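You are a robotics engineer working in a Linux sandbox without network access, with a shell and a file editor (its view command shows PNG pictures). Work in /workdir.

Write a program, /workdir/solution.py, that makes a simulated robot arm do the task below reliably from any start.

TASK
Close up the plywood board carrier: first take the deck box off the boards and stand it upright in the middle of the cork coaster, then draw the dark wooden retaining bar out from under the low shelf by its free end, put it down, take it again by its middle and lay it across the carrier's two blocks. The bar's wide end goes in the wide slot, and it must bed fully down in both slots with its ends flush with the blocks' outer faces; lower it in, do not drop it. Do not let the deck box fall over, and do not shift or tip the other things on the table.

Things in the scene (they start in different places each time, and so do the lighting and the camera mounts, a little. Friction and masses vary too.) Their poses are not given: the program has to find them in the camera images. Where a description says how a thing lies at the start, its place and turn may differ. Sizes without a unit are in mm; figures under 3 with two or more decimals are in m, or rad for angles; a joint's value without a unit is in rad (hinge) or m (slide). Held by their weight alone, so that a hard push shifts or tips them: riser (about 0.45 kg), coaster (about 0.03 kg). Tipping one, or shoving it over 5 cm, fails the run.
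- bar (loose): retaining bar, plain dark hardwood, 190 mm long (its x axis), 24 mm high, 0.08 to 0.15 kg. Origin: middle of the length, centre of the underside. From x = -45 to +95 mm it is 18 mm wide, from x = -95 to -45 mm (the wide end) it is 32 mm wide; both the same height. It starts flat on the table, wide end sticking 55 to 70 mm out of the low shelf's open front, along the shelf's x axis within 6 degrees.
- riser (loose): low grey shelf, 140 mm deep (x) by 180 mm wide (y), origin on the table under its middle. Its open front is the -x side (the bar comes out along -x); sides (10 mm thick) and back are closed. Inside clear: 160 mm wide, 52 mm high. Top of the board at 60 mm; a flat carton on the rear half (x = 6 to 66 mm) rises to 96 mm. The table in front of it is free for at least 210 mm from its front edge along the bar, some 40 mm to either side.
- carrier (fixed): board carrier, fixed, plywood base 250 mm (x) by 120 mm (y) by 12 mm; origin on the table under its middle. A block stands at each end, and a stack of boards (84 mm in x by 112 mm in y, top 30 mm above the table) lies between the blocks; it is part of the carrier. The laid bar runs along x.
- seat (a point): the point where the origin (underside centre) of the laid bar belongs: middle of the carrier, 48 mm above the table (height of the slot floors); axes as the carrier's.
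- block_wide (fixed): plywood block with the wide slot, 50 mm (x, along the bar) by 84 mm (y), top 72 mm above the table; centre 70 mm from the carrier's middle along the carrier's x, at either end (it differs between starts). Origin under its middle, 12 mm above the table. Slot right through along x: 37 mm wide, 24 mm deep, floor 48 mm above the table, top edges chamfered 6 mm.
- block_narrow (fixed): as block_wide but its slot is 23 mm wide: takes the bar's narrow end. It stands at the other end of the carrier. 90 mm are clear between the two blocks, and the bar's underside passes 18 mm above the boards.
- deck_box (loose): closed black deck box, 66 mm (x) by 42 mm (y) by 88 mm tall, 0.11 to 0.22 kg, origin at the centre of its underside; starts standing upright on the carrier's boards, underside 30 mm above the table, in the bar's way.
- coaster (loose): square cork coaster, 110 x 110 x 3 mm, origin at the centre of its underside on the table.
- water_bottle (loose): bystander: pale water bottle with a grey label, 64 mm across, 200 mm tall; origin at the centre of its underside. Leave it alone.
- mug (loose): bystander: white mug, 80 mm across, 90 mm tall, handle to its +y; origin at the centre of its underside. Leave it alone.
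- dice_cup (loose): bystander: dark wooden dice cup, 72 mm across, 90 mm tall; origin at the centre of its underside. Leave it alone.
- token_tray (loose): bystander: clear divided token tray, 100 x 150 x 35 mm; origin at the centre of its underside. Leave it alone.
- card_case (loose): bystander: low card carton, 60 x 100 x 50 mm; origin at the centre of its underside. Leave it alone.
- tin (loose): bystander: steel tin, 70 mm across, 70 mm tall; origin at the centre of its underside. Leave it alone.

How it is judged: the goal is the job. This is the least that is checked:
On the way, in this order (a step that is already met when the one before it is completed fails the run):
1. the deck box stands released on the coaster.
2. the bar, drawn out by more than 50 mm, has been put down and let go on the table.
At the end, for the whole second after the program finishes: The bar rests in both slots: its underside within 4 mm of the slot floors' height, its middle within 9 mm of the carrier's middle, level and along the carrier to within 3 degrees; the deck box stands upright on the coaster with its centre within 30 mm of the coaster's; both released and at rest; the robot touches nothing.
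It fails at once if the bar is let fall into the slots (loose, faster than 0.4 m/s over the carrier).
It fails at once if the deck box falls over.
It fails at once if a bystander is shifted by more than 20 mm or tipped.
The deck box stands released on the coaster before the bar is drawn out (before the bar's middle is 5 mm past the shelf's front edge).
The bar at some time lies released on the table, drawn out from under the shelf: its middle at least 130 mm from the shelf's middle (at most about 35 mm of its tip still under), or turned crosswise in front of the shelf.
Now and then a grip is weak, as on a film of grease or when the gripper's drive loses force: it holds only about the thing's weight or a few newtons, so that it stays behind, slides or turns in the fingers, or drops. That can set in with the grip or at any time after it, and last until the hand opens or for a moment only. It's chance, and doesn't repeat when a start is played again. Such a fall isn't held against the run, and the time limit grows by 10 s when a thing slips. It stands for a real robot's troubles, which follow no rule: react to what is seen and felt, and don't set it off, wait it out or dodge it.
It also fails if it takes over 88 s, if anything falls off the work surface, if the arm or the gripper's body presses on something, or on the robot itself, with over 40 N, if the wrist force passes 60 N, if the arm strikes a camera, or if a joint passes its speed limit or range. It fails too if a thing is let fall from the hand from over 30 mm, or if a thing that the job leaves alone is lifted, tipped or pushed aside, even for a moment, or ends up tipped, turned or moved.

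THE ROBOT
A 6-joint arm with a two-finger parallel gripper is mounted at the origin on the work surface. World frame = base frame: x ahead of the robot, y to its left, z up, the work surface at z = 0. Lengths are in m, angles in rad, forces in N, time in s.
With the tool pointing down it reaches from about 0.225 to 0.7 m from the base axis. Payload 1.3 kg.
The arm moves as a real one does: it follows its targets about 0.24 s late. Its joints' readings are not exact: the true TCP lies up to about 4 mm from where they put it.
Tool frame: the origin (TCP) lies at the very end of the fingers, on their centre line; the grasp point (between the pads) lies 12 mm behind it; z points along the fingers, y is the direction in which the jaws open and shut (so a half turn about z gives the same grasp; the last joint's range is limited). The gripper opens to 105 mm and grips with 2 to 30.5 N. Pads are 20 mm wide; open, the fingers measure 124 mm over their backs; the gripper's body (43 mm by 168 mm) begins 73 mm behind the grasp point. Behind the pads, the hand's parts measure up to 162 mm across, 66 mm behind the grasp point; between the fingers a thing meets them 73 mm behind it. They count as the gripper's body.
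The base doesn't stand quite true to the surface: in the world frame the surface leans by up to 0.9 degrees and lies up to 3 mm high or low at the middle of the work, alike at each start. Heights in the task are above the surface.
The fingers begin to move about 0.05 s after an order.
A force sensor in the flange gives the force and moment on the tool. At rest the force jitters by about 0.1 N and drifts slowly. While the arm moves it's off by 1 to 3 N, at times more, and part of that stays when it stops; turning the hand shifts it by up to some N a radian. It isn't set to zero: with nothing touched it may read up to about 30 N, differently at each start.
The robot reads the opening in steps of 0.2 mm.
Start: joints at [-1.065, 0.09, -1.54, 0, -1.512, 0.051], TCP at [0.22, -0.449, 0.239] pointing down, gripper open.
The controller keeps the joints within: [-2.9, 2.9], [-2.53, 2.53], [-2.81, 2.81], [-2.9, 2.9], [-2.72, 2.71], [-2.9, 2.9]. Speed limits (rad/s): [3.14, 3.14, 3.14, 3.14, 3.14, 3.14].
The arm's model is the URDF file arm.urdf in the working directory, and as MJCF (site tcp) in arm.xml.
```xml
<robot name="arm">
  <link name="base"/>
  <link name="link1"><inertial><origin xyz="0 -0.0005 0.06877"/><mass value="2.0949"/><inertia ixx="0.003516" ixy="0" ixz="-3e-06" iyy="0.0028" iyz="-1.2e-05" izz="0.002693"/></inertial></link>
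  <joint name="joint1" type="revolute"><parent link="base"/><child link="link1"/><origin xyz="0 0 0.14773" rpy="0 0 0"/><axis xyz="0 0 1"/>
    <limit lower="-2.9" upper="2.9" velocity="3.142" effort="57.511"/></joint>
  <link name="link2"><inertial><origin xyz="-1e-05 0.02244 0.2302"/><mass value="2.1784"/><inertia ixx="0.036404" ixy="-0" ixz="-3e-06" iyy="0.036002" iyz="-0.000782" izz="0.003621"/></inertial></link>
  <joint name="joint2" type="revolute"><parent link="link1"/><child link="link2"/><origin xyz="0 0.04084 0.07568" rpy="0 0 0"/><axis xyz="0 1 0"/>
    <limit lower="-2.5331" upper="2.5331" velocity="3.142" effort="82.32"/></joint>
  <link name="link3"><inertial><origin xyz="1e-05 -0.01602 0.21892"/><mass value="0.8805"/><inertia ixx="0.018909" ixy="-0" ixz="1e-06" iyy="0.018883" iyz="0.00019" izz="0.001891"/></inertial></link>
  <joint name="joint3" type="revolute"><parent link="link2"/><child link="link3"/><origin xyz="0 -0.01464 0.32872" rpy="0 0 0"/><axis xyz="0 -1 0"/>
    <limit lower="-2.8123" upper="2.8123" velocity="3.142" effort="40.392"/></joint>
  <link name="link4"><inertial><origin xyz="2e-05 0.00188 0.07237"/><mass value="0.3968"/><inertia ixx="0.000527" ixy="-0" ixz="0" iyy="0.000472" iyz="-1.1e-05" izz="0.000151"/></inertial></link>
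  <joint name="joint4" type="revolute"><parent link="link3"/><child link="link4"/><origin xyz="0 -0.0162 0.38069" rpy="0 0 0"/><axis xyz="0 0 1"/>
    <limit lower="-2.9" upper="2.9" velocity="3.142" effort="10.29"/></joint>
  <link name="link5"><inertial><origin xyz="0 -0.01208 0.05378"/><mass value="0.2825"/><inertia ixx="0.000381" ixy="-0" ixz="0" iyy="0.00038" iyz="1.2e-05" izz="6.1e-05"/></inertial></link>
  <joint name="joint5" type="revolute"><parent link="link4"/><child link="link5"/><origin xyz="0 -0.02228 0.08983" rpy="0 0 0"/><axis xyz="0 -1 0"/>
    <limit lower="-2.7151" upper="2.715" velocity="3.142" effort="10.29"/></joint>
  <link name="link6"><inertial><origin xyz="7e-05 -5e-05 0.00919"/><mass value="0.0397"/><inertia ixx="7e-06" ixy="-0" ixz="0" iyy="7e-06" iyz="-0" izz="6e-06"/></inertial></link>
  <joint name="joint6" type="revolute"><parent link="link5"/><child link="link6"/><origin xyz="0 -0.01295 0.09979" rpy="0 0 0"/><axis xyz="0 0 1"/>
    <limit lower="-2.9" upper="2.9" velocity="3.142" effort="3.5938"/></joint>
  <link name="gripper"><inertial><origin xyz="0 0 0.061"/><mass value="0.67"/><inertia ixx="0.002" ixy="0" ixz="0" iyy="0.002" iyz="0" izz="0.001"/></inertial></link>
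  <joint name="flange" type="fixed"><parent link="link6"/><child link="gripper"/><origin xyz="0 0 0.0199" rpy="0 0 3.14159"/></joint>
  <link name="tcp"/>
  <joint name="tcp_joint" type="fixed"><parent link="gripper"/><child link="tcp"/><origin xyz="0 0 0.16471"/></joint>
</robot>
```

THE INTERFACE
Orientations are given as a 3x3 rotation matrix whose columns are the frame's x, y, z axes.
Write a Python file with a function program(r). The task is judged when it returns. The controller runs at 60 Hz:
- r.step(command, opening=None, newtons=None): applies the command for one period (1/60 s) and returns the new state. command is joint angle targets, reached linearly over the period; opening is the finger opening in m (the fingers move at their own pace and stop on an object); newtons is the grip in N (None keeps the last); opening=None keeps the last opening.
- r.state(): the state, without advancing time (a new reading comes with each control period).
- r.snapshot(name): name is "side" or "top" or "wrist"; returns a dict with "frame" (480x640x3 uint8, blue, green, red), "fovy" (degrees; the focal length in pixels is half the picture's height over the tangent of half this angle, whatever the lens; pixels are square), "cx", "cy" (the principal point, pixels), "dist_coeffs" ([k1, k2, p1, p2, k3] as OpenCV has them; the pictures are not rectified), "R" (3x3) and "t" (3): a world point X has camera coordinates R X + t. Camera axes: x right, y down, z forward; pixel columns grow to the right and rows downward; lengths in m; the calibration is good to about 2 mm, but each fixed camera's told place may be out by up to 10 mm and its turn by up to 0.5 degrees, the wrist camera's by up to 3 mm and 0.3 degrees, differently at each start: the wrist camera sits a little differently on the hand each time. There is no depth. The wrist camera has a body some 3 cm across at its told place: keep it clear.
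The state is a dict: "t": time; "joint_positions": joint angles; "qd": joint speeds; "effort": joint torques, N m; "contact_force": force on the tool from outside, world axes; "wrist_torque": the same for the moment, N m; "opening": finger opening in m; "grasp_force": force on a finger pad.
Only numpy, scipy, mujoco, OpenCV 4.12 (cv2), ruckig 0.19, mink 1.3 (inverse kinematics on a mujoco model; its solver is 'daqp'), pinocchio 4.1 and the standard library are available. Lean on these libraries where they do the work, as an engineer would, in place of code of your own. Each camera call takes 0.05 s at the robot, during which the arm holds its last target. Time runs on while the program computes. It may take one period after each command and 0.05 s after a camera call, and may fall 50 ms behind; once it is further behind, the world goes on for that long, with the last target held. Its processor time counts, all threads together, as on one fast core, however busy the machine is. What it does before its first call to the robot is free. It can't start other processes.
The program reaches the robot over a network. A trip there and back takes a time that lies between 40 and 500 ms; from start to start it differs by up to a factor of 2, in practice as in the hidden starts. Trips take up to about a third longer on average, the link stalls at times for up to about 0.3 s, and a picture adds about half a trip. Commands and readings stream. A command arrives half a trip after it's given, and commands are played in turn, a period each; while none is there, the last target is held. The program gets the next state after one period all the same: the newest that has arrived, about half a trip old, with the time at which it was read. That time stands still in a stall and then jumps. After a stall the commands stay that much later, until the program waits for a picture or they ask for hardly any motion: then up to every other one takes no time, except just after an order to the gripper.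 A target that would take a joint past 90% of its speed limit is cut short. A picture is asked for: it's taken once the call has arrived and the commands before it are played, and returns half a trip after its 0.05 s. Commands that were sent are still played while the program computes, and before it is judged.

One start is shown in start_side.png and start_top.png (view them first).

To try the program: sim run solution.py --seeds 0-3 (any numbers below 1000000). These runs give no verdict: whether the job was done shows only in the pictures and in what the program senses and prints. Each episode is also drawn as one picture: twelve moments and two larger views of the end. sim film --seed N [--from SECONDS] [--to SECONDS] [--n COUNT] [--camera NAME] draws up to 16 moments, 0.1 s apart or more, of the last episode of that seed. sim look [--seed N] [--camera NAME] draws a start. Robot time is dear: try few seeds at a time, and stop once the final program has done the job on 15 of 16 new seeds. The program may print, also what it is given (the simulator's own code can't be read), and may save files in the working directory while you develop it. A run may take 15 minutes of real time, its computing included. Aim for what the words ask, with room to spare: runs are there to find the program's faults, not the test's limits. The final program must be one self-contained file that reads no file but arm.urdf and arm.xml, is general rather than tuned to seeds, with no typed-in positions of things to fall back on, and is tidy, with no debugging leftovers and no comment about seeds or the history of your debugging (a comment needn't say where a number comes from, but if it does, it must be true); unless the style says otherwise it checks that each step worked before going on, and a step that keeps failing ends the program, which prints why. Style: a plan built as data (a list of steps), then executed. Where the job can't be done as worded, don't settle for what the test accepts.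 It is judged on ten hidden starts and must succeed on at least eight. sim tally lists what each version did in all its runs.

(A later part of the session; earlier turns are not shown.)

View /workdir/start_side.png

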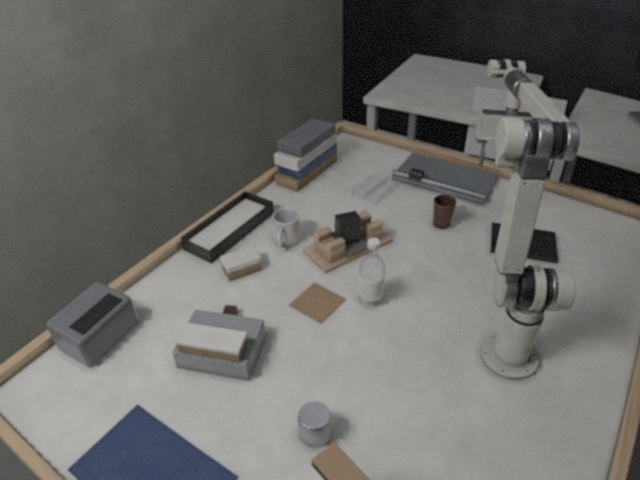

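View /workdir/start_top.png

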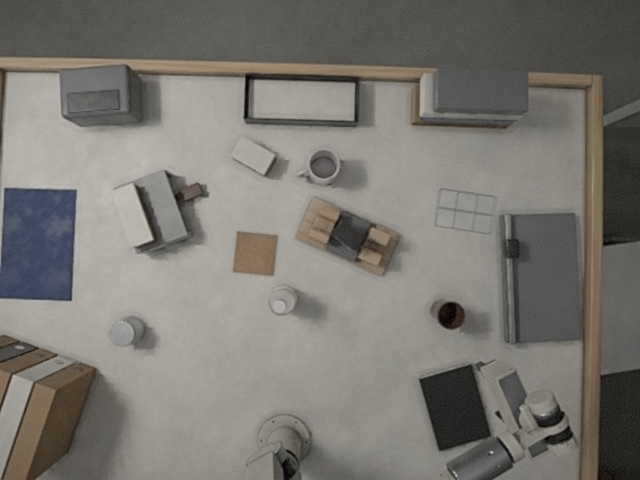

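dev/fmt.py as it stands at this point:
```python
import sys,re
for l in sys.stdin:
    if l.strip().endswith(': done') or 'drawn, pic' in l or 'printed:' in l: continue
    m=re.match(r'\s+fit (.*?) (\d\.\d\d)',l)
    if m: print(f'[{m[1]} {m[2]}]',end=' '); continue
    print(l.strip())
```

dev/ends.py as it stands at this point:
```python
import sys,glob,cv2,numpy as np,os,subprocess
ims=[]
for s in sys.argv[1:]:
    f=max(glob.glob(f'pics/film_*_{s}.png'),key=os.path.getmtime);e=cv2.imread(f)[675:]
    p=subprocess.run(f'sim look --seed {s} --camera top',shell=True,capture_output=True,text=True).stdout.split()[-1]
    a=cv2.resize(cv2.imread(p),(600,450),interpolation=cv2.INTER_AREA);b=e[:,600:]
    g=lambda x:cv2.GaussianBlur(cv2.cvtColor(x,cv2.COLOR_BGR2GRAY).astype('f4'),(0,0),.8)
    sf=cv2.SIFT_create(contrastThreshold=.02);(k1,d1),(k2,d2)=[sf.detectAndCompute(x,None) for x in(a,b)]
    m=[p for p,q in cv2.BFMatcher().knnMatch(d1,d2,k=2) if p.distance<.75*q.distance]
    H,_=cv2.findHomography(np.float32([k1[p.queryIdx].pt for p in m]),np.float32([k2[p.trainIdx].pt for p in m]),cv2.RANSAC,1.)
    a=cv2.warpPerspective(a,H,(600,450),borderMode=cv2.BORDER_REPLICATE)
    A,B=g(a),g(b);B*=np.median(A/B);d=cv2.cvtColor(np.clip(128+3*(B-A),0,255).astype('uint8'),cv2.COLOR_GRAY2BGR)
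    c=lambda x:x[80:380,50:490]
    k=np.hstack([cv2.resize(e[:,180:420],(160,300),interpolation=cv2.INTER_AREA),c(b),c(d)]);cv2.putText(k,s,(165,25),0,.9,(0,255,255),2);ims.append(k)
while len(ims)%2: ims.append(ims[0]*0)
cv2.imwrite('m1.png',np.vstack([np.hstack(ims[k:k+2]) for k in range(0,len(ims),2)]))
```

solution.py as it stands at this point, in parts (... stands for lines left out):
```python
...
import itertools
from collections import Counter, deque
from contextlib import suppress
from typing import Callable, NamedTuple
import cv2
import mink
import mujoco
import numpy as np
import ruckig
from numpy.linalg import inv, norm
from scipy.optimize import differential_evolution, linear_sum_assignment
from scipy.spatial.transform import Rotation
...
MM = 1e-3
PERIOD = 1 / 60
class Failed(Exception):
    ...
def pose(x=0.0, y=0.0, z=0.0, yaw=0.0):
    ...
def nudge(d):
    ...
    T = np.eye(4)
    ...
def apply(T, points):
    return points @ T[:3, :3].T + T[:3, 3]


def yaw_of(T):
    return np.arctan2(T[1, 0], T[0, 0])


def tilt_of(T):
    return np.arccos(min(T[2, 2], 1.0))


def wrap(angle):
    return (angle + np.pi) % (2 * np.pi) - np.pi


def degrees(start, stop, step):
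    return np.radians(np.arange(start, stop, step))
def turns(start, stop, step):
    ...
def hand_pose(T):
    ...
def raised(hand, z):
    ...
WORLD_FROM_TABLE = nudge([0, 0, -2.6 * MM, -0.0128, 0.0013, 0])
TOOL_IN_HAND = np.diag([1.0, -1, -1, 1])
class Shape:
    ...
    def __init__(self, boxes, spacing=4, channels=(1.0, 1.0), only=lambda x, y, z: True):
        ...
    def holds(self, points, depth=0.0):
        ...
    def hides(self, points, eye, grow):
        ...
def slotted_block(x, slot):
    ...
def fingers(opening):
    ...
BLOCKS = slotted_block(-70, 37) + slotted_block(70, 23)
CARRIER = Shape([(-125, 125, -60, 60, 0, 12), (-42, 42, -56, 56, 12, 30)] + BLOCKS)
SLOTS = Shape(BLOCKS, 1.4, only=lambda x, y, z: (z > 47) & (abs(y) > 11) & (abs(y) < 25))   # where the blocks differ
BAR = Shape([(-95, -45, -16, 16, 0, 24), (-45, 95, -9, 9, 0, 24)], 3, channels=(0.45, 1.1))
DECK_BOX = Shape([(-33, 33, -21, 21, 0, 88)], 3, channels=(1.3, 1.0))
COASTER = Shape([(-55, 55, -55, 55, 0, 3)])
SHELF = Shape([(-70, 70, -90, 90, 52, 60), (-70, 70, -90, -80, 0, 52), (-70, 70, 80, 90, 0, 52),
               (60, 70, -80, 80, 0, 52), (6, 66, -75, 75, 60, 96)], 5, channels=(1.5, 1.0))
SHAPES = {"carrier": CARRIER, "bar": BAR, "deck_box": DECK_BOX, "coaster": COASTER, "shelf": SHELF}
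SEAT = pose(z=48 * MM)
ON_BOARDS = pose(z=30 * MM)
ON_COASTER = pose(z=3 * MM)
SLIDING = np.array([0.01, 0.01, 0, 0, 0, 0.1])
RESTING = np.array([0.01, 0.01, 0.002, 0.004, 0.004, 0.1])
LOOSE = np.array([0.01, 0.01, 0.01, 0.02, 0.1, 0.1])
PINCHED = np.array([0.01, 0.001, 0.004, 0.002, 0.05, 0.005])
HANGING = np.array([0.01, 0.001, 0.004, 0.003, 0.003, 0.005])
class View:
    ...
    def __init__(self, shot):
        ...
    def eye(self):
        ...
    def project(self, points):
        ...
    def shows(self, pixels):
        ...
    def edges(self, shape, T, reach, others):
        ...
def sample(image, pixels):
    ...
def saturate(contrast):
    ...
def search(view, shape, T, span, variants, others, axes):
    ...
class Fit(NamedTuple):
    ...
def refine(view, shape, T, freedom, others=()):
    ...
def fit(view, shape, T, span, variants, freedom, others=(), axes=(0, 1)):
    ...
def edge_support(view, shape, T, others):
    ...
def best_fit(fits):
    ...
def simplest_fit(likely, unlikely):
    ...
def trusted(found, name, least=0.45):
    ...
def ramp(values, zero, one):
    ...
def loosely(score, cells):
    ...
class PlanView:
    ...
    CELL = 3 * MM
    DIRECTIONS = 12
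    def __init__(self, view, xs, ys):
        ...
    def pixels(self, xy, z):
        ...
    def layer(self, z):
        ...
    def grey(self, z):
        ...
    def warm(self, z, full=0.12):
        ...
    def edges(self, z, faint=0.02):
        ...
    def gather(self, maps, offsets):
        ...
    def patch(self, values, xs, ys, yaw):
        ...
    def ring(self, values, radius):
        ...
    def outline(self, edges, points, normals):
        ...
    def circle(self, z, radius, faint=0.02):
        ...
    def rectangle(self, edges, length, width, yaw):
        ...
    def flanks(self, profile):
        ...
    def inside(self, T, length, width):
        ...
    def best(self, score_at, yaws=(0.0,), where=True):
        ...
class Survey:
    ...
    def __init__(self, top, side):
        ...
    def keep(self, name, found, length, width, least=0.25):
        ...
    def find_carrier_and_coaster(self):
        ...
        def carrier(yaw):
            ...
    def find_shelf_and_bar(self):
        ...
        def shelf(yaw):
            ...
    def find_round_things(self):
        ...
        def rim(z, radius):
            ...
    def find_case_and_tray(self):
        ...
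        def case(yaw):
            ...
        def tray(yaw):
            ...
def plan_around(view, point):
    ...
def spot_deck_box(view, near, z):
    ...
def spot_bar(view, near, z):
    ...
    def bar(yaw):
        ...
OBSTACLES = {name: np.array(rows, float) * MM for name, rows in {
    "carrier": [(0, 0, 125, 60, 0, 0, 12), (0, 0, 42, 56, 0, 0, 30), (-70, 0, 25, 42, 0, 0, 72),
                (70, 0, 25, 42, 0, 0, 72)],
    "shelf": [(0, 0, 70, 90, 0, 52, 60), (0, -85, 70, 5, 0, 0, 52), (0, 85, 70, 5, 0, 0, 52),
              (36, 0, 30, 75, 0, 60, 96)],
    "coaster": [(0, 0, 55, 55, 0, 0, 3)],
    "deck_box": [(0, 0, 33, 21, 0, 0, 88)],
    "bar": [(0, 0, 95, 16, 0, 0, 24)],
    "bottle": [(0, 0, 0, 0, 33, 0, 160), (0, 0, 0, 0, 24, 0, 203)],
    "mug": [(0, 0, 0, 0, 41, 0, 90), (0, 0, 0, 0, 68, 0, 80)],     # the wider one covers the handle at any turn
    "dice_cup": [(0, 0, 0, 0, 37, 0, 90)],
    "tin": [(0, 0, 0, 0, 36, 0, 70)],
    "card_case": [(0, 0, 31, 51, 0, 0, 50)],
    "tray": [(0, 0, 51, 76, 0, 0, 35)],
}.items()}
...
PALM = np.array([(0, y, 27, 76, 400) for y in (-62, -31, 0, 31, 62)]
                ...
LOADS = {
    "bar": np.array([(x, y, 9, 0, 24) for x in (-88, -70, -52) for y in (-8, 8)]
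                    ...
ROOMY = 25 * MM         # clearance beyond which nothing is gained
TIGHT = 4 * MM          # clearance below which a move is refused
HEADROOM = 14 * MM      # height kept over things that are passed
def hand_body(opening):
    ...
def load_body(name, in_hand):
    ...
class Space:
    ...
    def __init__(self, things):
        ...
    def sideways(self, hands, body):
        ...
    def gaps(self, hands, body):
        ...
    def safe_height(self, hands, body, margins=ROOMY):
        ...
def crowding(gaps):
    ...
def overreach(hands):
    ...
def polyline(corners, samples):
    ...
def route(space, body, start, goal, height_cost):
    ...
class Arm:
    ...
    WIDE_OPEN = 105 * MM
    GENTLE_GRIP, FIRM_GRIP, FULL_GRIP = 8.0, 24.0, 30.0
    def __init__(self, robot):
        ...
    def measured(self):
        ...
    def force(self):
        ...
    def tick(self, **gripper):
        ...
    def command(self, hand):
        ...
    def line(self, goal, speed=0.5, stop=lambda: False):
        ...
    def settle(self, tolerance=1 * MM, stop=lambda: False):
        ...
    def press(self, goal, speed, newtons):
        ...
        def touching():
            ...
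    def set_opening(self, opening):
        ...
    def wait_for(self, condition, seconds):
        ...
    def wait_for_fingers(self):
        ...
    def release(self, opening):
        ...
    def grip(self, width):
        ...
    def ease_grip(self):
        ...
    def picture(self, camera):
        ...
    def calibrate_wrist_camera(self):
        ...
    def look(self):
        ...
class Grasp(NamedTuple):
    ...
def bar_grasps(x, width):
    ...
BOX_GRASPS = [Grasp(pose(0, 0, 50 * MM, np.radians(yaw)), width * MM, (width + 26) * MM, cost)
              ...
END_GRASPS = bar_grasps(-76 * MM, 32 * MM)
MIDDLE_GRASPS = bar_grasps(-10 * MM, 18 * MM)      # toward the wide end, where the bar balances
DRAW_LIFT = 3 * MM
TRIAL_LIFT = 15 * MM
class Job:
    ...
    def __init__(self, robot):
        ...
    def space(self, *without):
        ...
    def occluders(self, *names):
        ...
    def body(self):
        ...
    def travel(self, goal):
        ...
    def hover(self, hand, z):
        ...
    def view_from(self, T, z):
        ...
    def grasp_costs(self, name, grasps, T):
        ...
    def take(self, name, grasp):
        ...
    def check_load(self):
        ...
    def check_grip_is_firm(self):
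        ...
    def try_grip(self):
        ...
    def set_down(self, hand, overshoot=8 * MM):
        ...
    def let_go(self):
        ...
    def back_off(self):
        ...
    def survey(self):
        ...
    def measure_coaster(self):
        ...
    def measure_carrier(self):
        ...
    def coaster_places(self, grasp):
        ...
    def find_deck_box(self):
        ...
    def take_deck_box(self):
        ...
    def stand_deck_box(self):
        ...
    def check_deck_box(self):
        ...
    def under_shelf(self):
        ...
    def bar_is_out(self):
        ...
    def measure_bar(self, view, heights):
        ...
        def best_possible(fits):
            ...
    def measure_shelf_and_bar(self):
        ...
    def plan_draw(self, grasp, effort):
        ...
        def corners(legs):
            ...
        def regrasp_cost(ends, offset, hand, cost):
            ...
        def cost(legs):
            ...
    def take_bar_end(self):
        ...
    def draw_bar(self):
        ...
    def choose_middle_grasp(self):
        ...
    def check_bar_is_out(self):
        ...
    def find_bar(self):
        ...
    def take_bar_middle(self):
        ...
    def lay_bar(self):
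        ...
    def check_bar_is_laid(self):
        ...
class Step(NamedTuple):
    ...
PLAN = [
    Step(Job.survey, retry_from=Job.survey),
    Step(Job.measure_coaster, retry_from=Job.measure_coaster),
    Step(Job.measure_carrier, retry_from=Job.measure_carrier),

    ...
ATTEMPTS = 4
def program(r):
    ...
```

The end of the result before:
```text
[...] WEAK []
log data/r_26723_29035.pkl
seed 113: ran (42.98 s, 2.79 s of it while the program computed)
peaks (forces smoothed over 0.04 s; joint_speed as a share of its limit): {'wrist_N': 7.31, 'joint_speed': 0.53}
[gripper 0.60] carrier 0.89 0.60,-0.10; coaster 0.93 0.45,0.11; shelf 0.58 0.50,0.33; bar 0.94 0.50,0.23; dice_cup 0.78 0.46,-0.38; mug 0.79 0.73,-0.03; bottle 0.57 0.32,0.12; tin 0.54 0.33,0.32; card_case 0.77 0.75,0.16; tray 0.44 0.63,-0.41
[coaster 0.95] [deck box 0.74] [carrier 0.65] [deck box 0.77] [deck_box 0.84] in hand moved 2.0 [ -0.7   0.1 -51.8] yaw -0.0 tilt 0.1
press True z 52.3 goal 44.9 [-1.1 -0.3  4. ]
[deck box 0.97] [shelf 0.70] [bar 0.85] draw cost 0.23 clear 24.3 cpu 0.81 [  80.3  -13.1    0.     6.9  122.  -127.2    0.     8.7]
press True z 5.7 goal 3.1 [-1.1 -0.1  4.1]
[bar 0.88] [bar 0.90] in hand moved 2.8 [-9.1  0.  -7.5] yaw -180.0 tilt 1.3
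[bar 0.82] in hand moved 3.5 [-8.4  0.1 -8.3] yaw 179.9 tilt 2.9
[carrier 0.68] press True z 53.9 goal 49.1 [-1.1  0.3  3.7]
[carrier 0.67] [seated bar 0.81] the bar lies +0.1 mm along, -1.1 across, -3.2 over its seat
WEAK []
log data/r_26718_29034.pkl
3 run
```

```bash
cd /workdir && python - <<'E'
import ast,re
s=open('solution.py').read();t=ast.parse(s)
names=[n.name for n in ast.walk(t) if isinstance(n,(ast.FunctionDef,ast.ClassDef))]+[x.id for n in t.body if isinstance(n,ast.Assign) for x in n.targets if isinstance(x,ast.Name)]+[a.asname or a.name for n in t.body if isinstance(n,(ast.Import,ast.ImportFrom)) for a in n.names]
print('used once:',[n for n in names if len(re.findall(r'\b'+n+r'\b',s))<2]);print(max(map(len,s.splitlines())),len(s.splitlines()))
E
diff dev/v2.py solution.py | grep '^>' | head -80; sim run solution.py --seeds 200-207 | tee data/v3.txt | python dev/fmt.py
```

```text
used once: ['tilt_of', 'program']
120 1198
>     `channels` weighs grey and warmth contrast when those edges are sought in a picture; `only` picks among them."""
>     def __init__(self, boxes, spacing=4, channels=(1.0, 1.0), only=lambda x, y, z: True):
>                 convex = (self.holds(p[:, None] + around).sum(1) == 1) & only(*p.T / MM)
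> BLOCKS = slotted_block(-70, 37) + slotted_block(70, 23)
> CARRIER = Shape([(-125, 125, -60, 60, 0, 12), (-42, 42, -56, 56, 12, 30)] + BLOCKS)
> SLOTS = Shape(BLOCKS, 1.4, only=lambda x, y, z: (z > 47) & (abs(y) > 11) & (abs(y) < 25))   # where the blocks differ
> HANGING = np.array([0.01, 0.001, 0.004, 0.003, 0.003, 0.005])
> def edge_support(view, shape, T, others):
>     """Share of the visible edge points that lie on an edge in the picture, with the shape at T as it is."""
>     contrast, _ = view.edges(shape, T, 1, others)
>     return float(saturate(contrast.max(1)).mean()) if len(contrast) else 0.0
> 
> 
>     y = opening / MM / 2 + 5
>     return np.vstack([PALM, np.array([(x, side * y, 7, 0, 80) for x in (-5, 5) for side in (-1, 1)]) * MM])
>         self.tick(opening=opening, newtons=self.FIRM_GRIP)
>     def wait_for(self, condition, seconds):
>         for _ in range(round(seconds / PERIOD)):
>             if condition():
>                 return True
>         return False
> 
>     def wait_for_fingers(self):
>         if not self.wait_for(lambda: abs(self.state["opening"] - self.opening) < 2 * MM, 2.0):
>             raise Failed("the fingers do not reach their opening")
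> 
>     def release(self, opening):
>         """Open the fingers and, once they have left the thing, lift their tips off whatever they may rest on."""
>         apart = min(self.state["opening"] + 2 * MM, opening - 2 * MM)
>         self.set_opening(opening)
>         self.wait_for(lambda: self.state["opening"] > apart, 1.2)
>         self.line(raised(self.at, self.at[2] + 4 * MM), 0.1)
>         self.wait_for_fingers()
>     """Across the bar at x, preferably with the camera over the wide end and the fingers well apart."""
>     return [Grasp(pose(x, 0, 7 * MM, yaw), width, width + play * MM, yaw_cost + play_cost)
>             for yaw, yaw_cost in ((np.pi, 0), (0, 0.1)) for play, play_cost in ((20, 0), (11, 0.15))]
>         if self.load == "bar":
>             swings, freedom = [nudge([0, 0, 0, 0, angle, 0]) for angle in degrees(-12, 13, 4)], PINCHED
>         else:       # the box is held above its centre of mass, so it stays upright even if it slides
>             swings, freedom = [np.eye(4)], HANGING[[slide, 1 - slide, 2, 3, 4, 5]]
>         if moved > 10 * MM:
>     def set_down(self, hand, overshoot=8 * MM):
>             self.arm.press(raised(hand, hand[2] - overshoot), 0.01, 3.0)
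>         self.arm.release(self.grasp.opening)
>             self.arm.press(raised(self.arm.at, max(self.arm.at[2] - 0.05, 4 * MM)), 0.02, 3.0)
>         in_front = self.occluders("deck_box")
>         ways = [refine(view, CARRIER, carrier @ turn, RESTING, in_front) for turn in turns(0, 360, 180)]
>         slots = np.array([edge_support(view, SLOTS, way.pose, in_front) for way in ways])
>         if np.ptp(slots) < 0.1:
>             raise Failed("the wide slot cannot be told from the narrow one")
>         self.things["carrier"] = trusted(ways[slots.argmax()], "carrier")
>         ranked = [END_GRASPS[k] for k in self.grasp_costs("bar", END_GRASPS, self.things["bar"])[1].argsort()]
>         turned = next(grasp for grasp in ranked if not np.allclose(grasp.hand, ranked[0].hand))
>         for grasp, effort in ((ranked[0], 1), (ranked[0], 3), (turned, 2)):
>         self.set_down(raised(self.arm.at, z), overshoot=2 * MM)    # the fingertips are close to the table
seed 200: ran (55.23 s, 4.97 s of it while the program computed)
peaks (forces smoothed over 0.04 s; joint_speed as a share of its limit): {'wrist_N': 11.11, 'joint_speed': 0.75}
36.3 s  try grip: the grip went slack
the bar lies +0.1 mm along, +1.5 across, -2.1 over its seat
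seed 201: ran (54.48 s, 10.36 s of it while the program computed)
peaks (forces smoothed over 0.04 s; joint_speed as a share of its limit): {'wrist_N': 6.39, 'joint_speed': 0.62}
the bar lies -0.0 mm along, -0.0 across, -7.2 over its seat
seed 202: ran (42.28 s, 2.92 s of it while the program computed)
peaks (forces smoothed over 0.04 s; joint_speed as a share of its limit): {'wrist_N': 5.33, 'joint_speed': 0.52}
the bar lies -0.4 mm along, -1.3 across, -1.2 over its seat
seed 203: ran (46.08 s, 3.82 s of it while the program computed)
peaks (forces smoothed over 0.04 s; joint_speed as a share of its limit): {'wrist_N': 9.86, 'joint_speed': 0.62}
the bar lies -0.4 mm along, +1.6 across, -1.6 over its seat
seed 204: ran (51.96 s, 3.38 s of it while the program computed)
peaks (forces smoothed over 0.04 s; joint_speed as a share of its limit): {'wrist_N': 7.45, 'joint_speed': 0.7}
25.2 s  draw bar: the grip went slack
the bar lies +0.0 mm along, +1.6 across, -0.4 over its seat
seed 205: ran (54.24 s, 4.0 s of it while the program computed)
peaks (forces smoothed over 0.04 s; joint_speed as a share of its limit): {'wrist_N': 9.63, 'joint_speed': 0.78}
36.1 s  try grip: the grip went slack
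the bar lies +0.0 mm along, +1.0 across, -0.5 over its seat
seed 206: ran (43.31 s, 2.73 s of it while the program computed)
peaks (forces smoothed over 0.04 s; joint_speed as a share of its limit): {'wrist_N': 5.24, 'joint_speed': 0.51}
the bar lies +0.2 mm along, -1.1 across, +1.5 over its seat
seed 207: ran (45.32 s, 3.57 s of it while the program computed)
peaks (forces smoothed over 0.04 s; joint_speed as a share of its limit): {'wrist_N': 7.9, 'joint_speed': 0.55}
the bar lies +0.6 mm along, -1.6 across, -3.4 over its seat
8 run
```

```bash
cd /workdir && python dev/ends.py 200 201 202 203 204 205 206 207; grep -A22 'seed 201: ran' data/v3.txt; grep 'drawn' data/v3.txt; sim tally | tail -2
```

View /workdir/m1.png

```text
seed 201: ran (54.48 s, 10.36 s of it while the program computed)
  peaks (forces smoothed over 0.04 s; joint_speed as a share of its limit): {'wrist_N': 6.39, 'joint_speed': 0.62}
  printed:
      0.6 s  survey: done
      5.0 s  measure coaster: done
      7.7 s  measure carrier: done
     11.6 s  take deck box: done
     12.7 s  try grip: done
     18.1 s  stand deck box: done
     19.4 s  check deck box: done
     21.2 s  measure shelf and bar: done
     33.3 s  take bar end: done
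     39.1 s  draw bar: done
     41.1 s  check bar is out: done
     43.6 s  take bar middle: done
     44.6 s  try grip: done
     51.2 s  lay bar: done
    the bar lies -0.0 mm along, -0.0 across, -7.2 over its seat
     53.1 s  check bar is laid: done
seed 202: ran (42.28 s, 2.92 s of it while the program computed)
  peaks (forces smoothed over 0.04 s; joint_speed as a share of its limit): {'wrist_N': 5.33, 'joint_speed': 0.52}
  printed:
      0.6 s  survey: done
seed 200 drawn, picture: /workdir/pics/film_64_200.png
seed 201 drawn, picture: /workdir/pics/film_64_201.png
seed 202 drawn, picture: /workdir/pics/film_64_202.png
seed 203 drawn, picture: /workdir/pics/film_64_203.png
seed 204 drawn, picture: /workdir/pics/film_64_204.png
seed 205 drawn, picture: /workdir/pics/film_64_205.png
seed 206 drawn, picture: /workdir/pics/film_64_206.png
seed 207 drawn, picture: /workdir/pics/film_64_207.png
version 12, dev/rec.py: 3 runs, on seeds 109,112-113; peak wrist force 13 N, highest fall 0 mm, largest shift of a thing to be left alone 0 mm
version 13, solution.py as it stands: 8 runs, on seeds 200-207; peak wrist force 11 N, highest fall 0 mm, largest shift of a thing to be left alone 0 mm
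```

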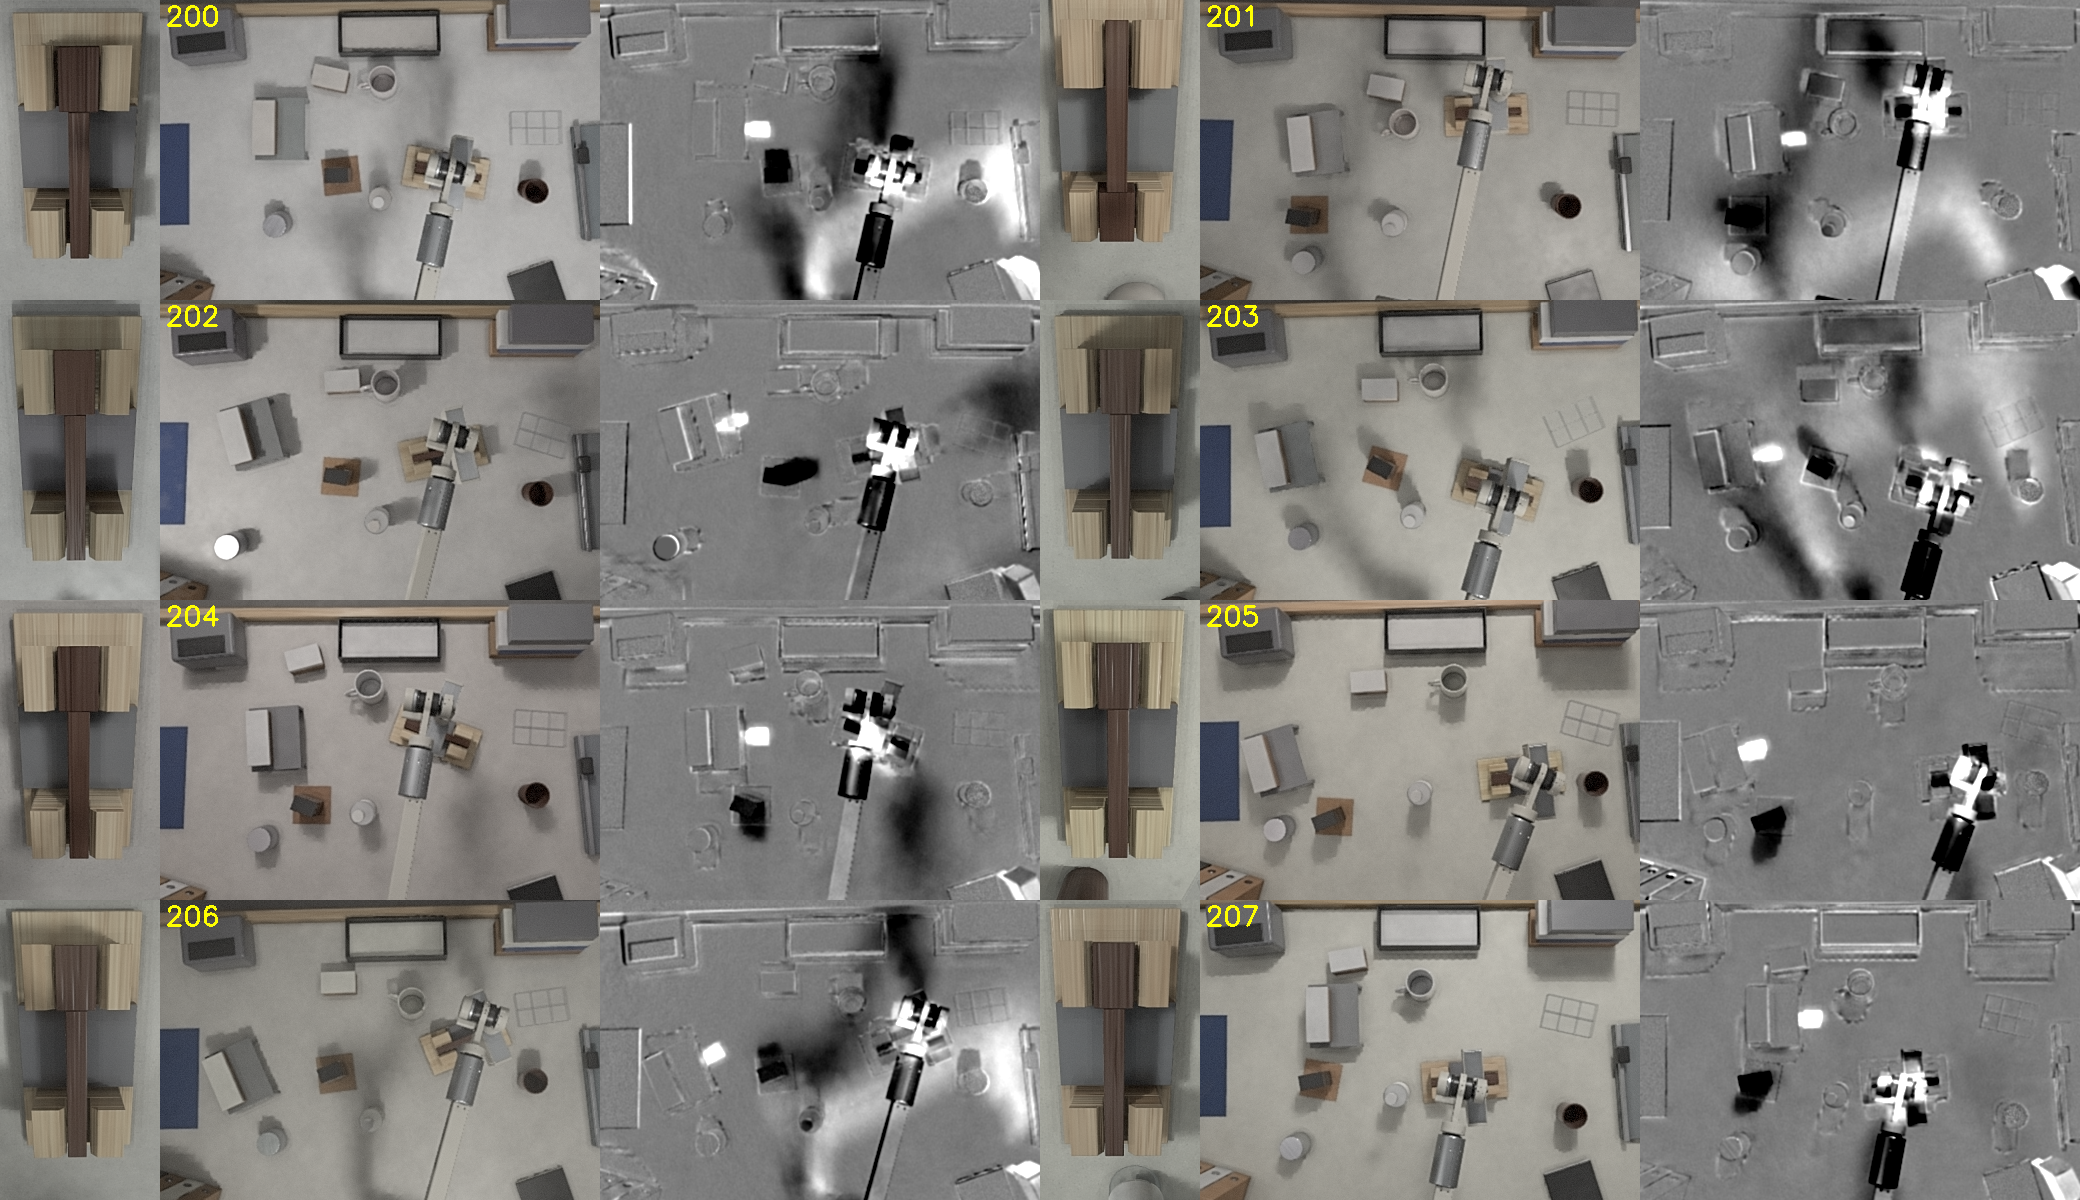

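View /workdir/pics/film_64_201.png

```bash
cd /workdir && sim film --seed 201 --from 48 --to 52 --n 9 --camera wrist; sim run solution.py --seeds 208-215 | tee data/v4.txt | python dev/fmt.py; python dev/ends.py 208 209 210 211 212 213 214 215; sim tally | tail -1
```

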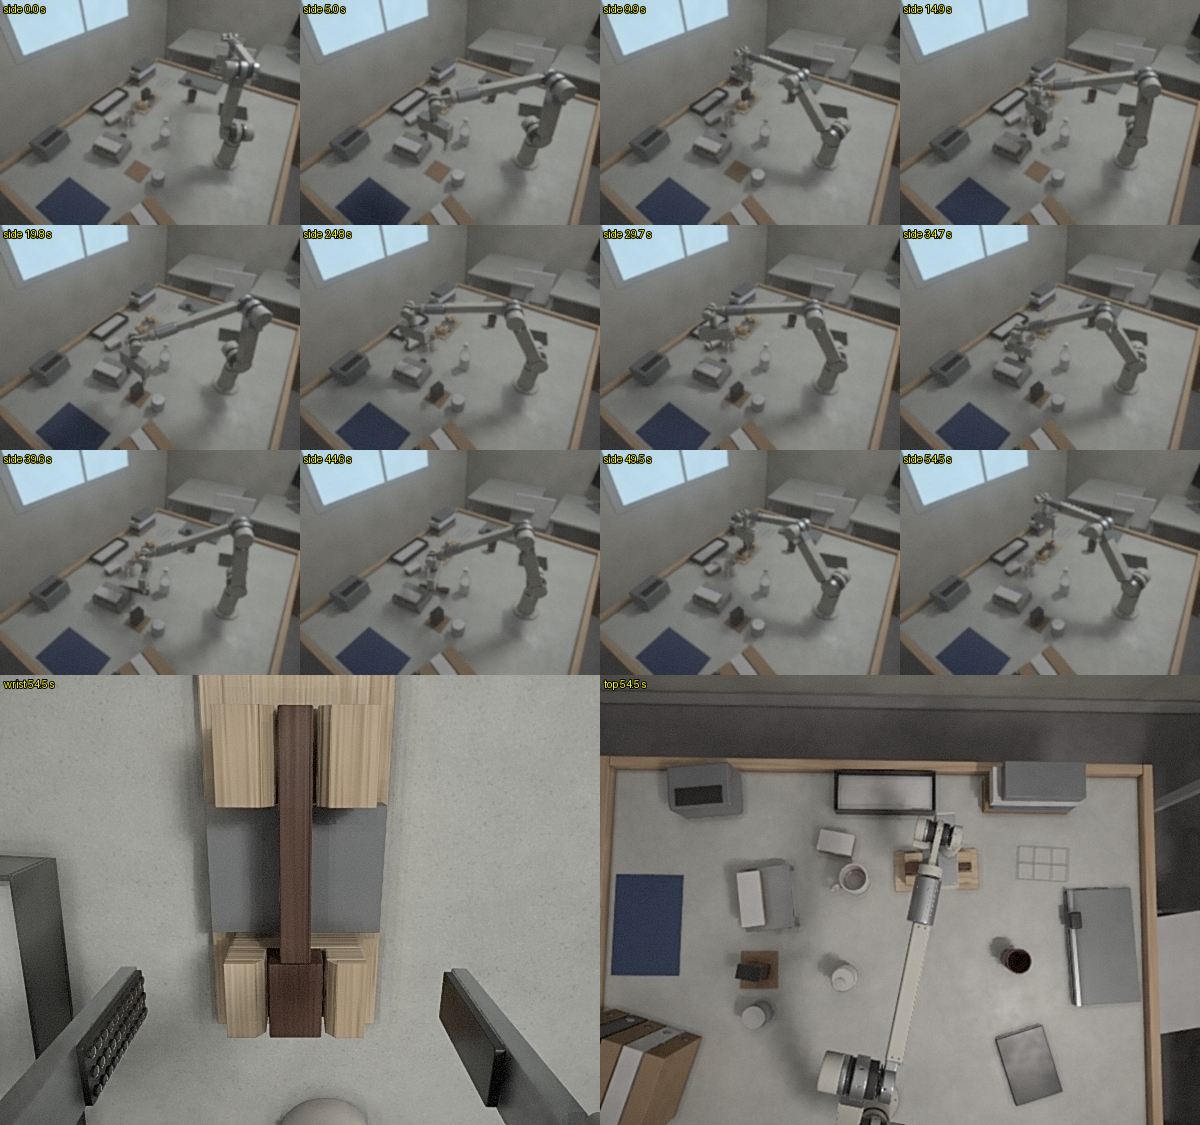

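```text
picture: /workdir/pics/part_3_201.png
seed 208: ran (44.9 s, 3.55 s of it while the program computed)
peaks (forces smoothed over 0.04 s; joint_speed as a share of its limit): {'wrist_N': 6.05, 'joint_speed': 0.53}
the bar lies +0.8 mm along, -1.3 across, -2.1 over its seat
seed 209: ran (45.37 s, 2.98 s of it while the program computed)
peaks (forces smoothed over 0.04 s; joint_speed as a share of its limit): {'wrist_N': 6.57, 'joint_speed': 0.7}
the bar lies +1.0 mm along, +1.2 across, -1.4 over its seat
seed 210: ran (46.97 s, 2.96 s of it while the program computed)
peaks (forces smoothed over 0.04 s; joint_speed as a share of its limit): {'wrist_N': 7.59, 'joint_speed': 0.68}
the bar lies +0.0 mm along, +1.2 across, -1.3 over its seat
seed 211: ran (44.38 s, 3.02 s of it while the program computed)
peaks (forces smoothed over 0.04 s; joint_speed as a share of its limit): {'wrist_N': 6.73, 'joint_speed': 0.58}
the bar lies +0.3 mm along, -1.2 across, -1.3 over its seat
seed 212: ran (51.55 s, 3.62 s of it while the program computed)
peaks (forces smoothed over 0.04 s; joint_speed as a share of its limit): {'wrist_N': 10.5, 'joint_speed': 0.58}
11.8 s  try grip: the grip went slack
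the bar lies +0.1 mm along, -1.1 across, -0.8 over its seat
seed 213: ran (44.78 s, 2.81 s of it while the program computed)
peaks (forces smoothed over 0.04 s; joint_speed as a share of its limit): {'wrist_N': 7.2, 'joint_speed': 0.52}
the bar lies -0.1 mm along, -1.4 across, -1.6 over its seat
seed 214: ran (43.33 s, 2.87 s of it while the program computed)
peaks (forces smoothed over 0.04 s; joint_speed as a share of its limit): {'wrist_N': 6.37, 'joint_speed': 0.55}
the bar lies +0.7 mm along, -0.8 across, -3.3 over its seat
seed 215: ran (46.61 s, 3.54 s of it while the program computed)
peaks (forces smoothed over 0.04 s; joint_speed as a share of its limit): {'wrist_N': 7.04, 'joint_speed': 0.67}
the bar lies +0.4 mm along, -1.4 across, -4.4 over its seat
8 run
version 13, solution.py as it stands: 16 runs, on seeds 200-215; peak wrist force 11 N, highest fall 0 mm, largest shift of a thing to be left alone 0 mm
```

View /workdir/m1.png

View /workdir/pics/part_3_201.png

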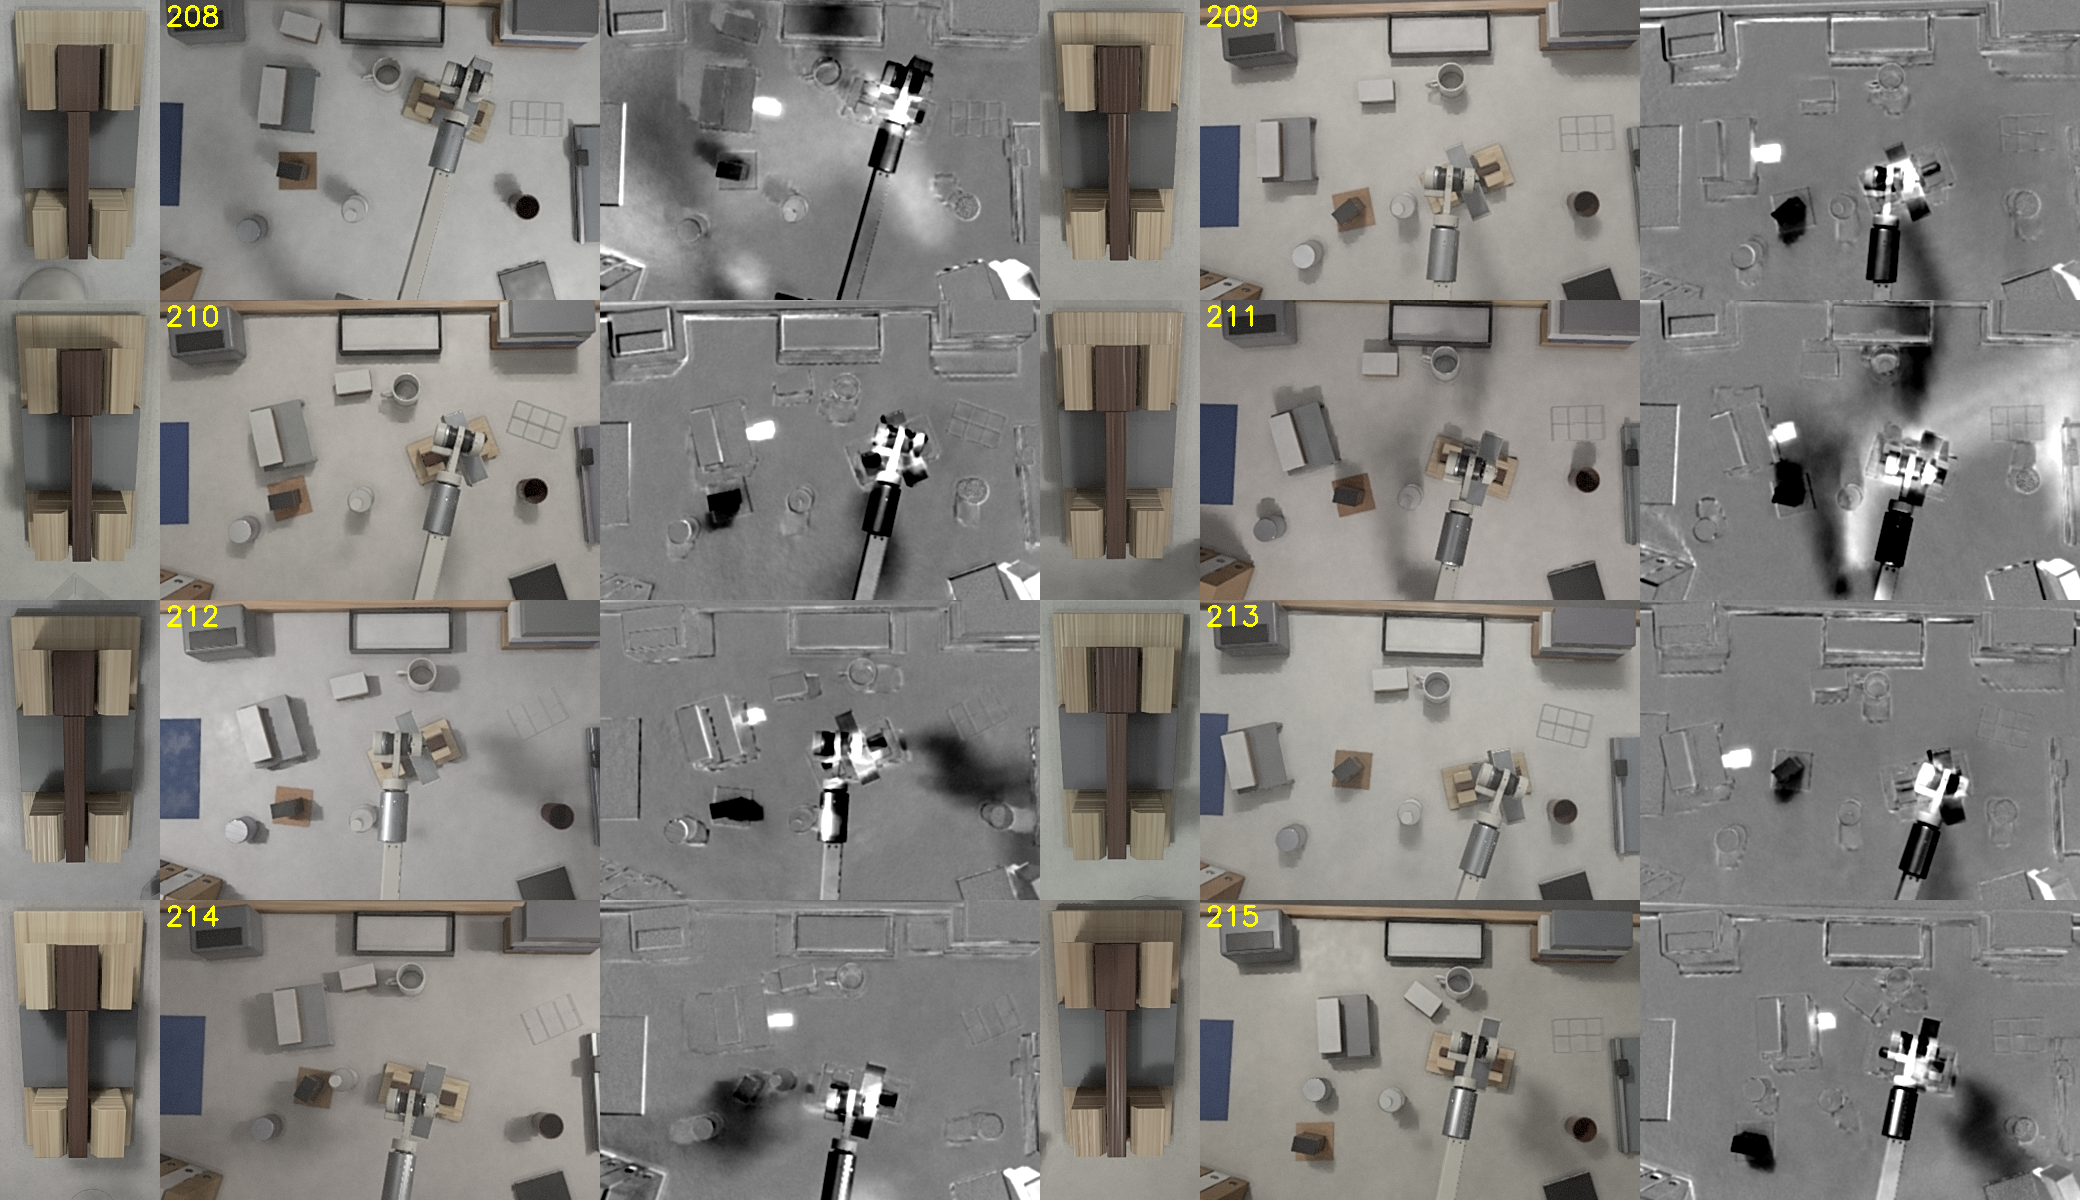

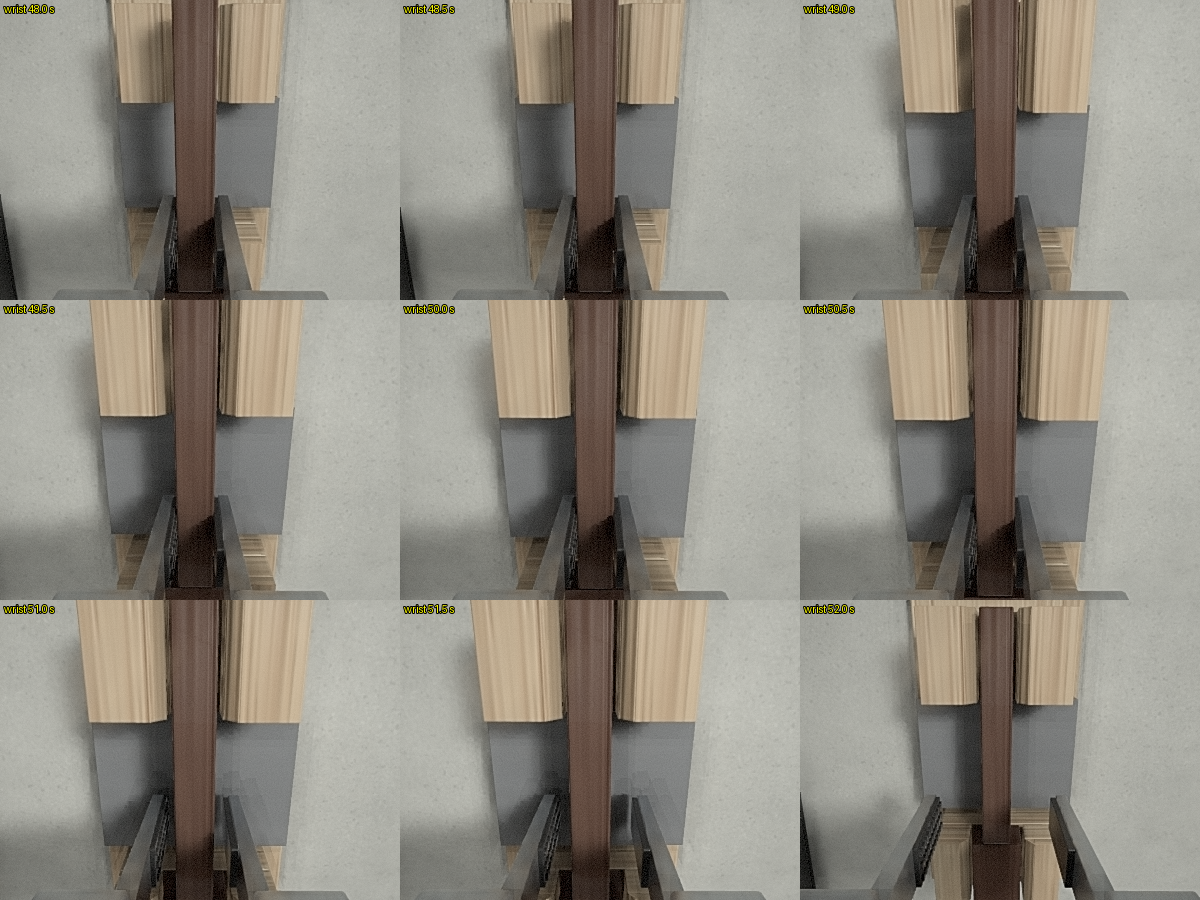

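```bash
cd /workdir && cp solution.py dev/v3.py && python - <<'E'
s=open('solution.py').read()
a='''def tilt_of(T):
    return np.arccos(min(T[2, 2], 1.0))


'''
assert s.count('tilt_of')==1 and a in s
open('solution.py','w').write(s.replace(a,''))
E
diff dev/v3.py solution.py; grep -n -i 'seed\|debug\|pickle\|open(' solution.py; sim run solution.py --seeds 216 | tee data/v5.txt | python dev/fmt.py; python dev/ends.py 216; sim tally | tail -2
```

```text
52,55d51
< def tilt_of(T):
<     return np.arccos(min(T[2, 2], 1.0))
< 
< 
seed 216: ran (60.53 s, 3.9 s of it while the program computed)
peaks (forces smoothed over 0.04 s; joint_speed as a share of its limit): {'wrist_N': 6.56, 'joint_speed': 0.55}
25.0 s  draw bar: the grip went slack
33.3 s  draw bar: the grip went slack
the bar lies -0.4 mm along, -1.2 across, +2.5 over its seat
1 run
version 13, solution.py: 16 runs, on seeds 200-215; peak wrist force 11 N, highest fall 0 mm, largest shift of a thing to be left alone 0 mm
version 14, solution.py as it stands: 1 runs, on seeds 216; peak wrist force 7 N, highest fall 0 mm, largest shift of a thing to be left alone 0 mm
```

View /workdir/pics/film_81_216.png

```bash
cd /workdir && grep drawn data/v5.txt
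```

```text
The path /workdir/pics/film_81_216.png does not exist. Please provide a valid path.
```

```text
seed 216 drawn, picture: /workdir/pics/film_73_216.png
```

View /workdir/pics/film_73_216.png

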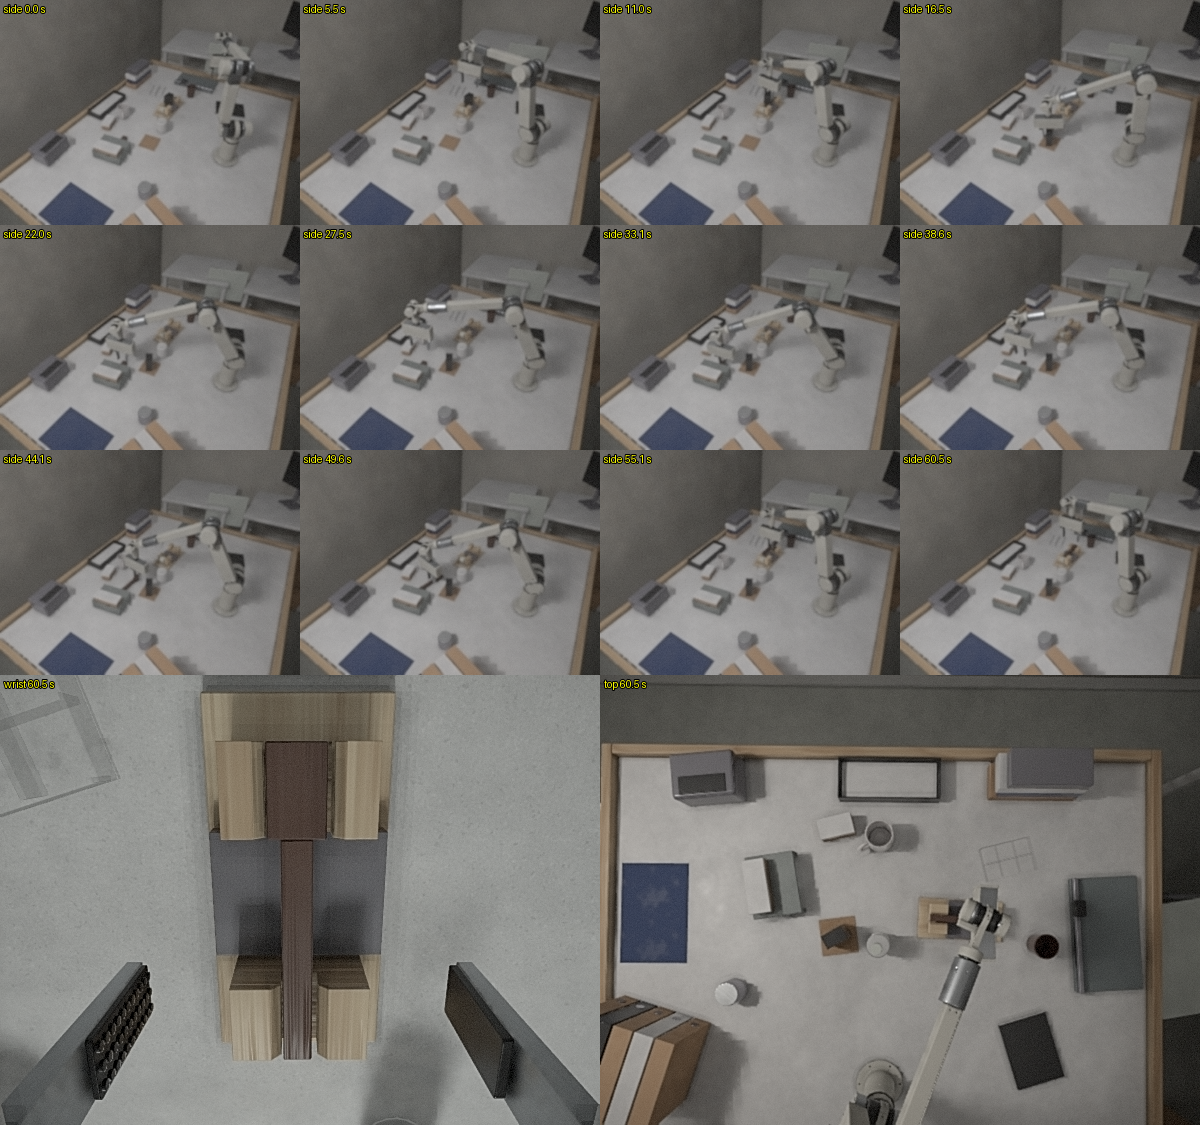

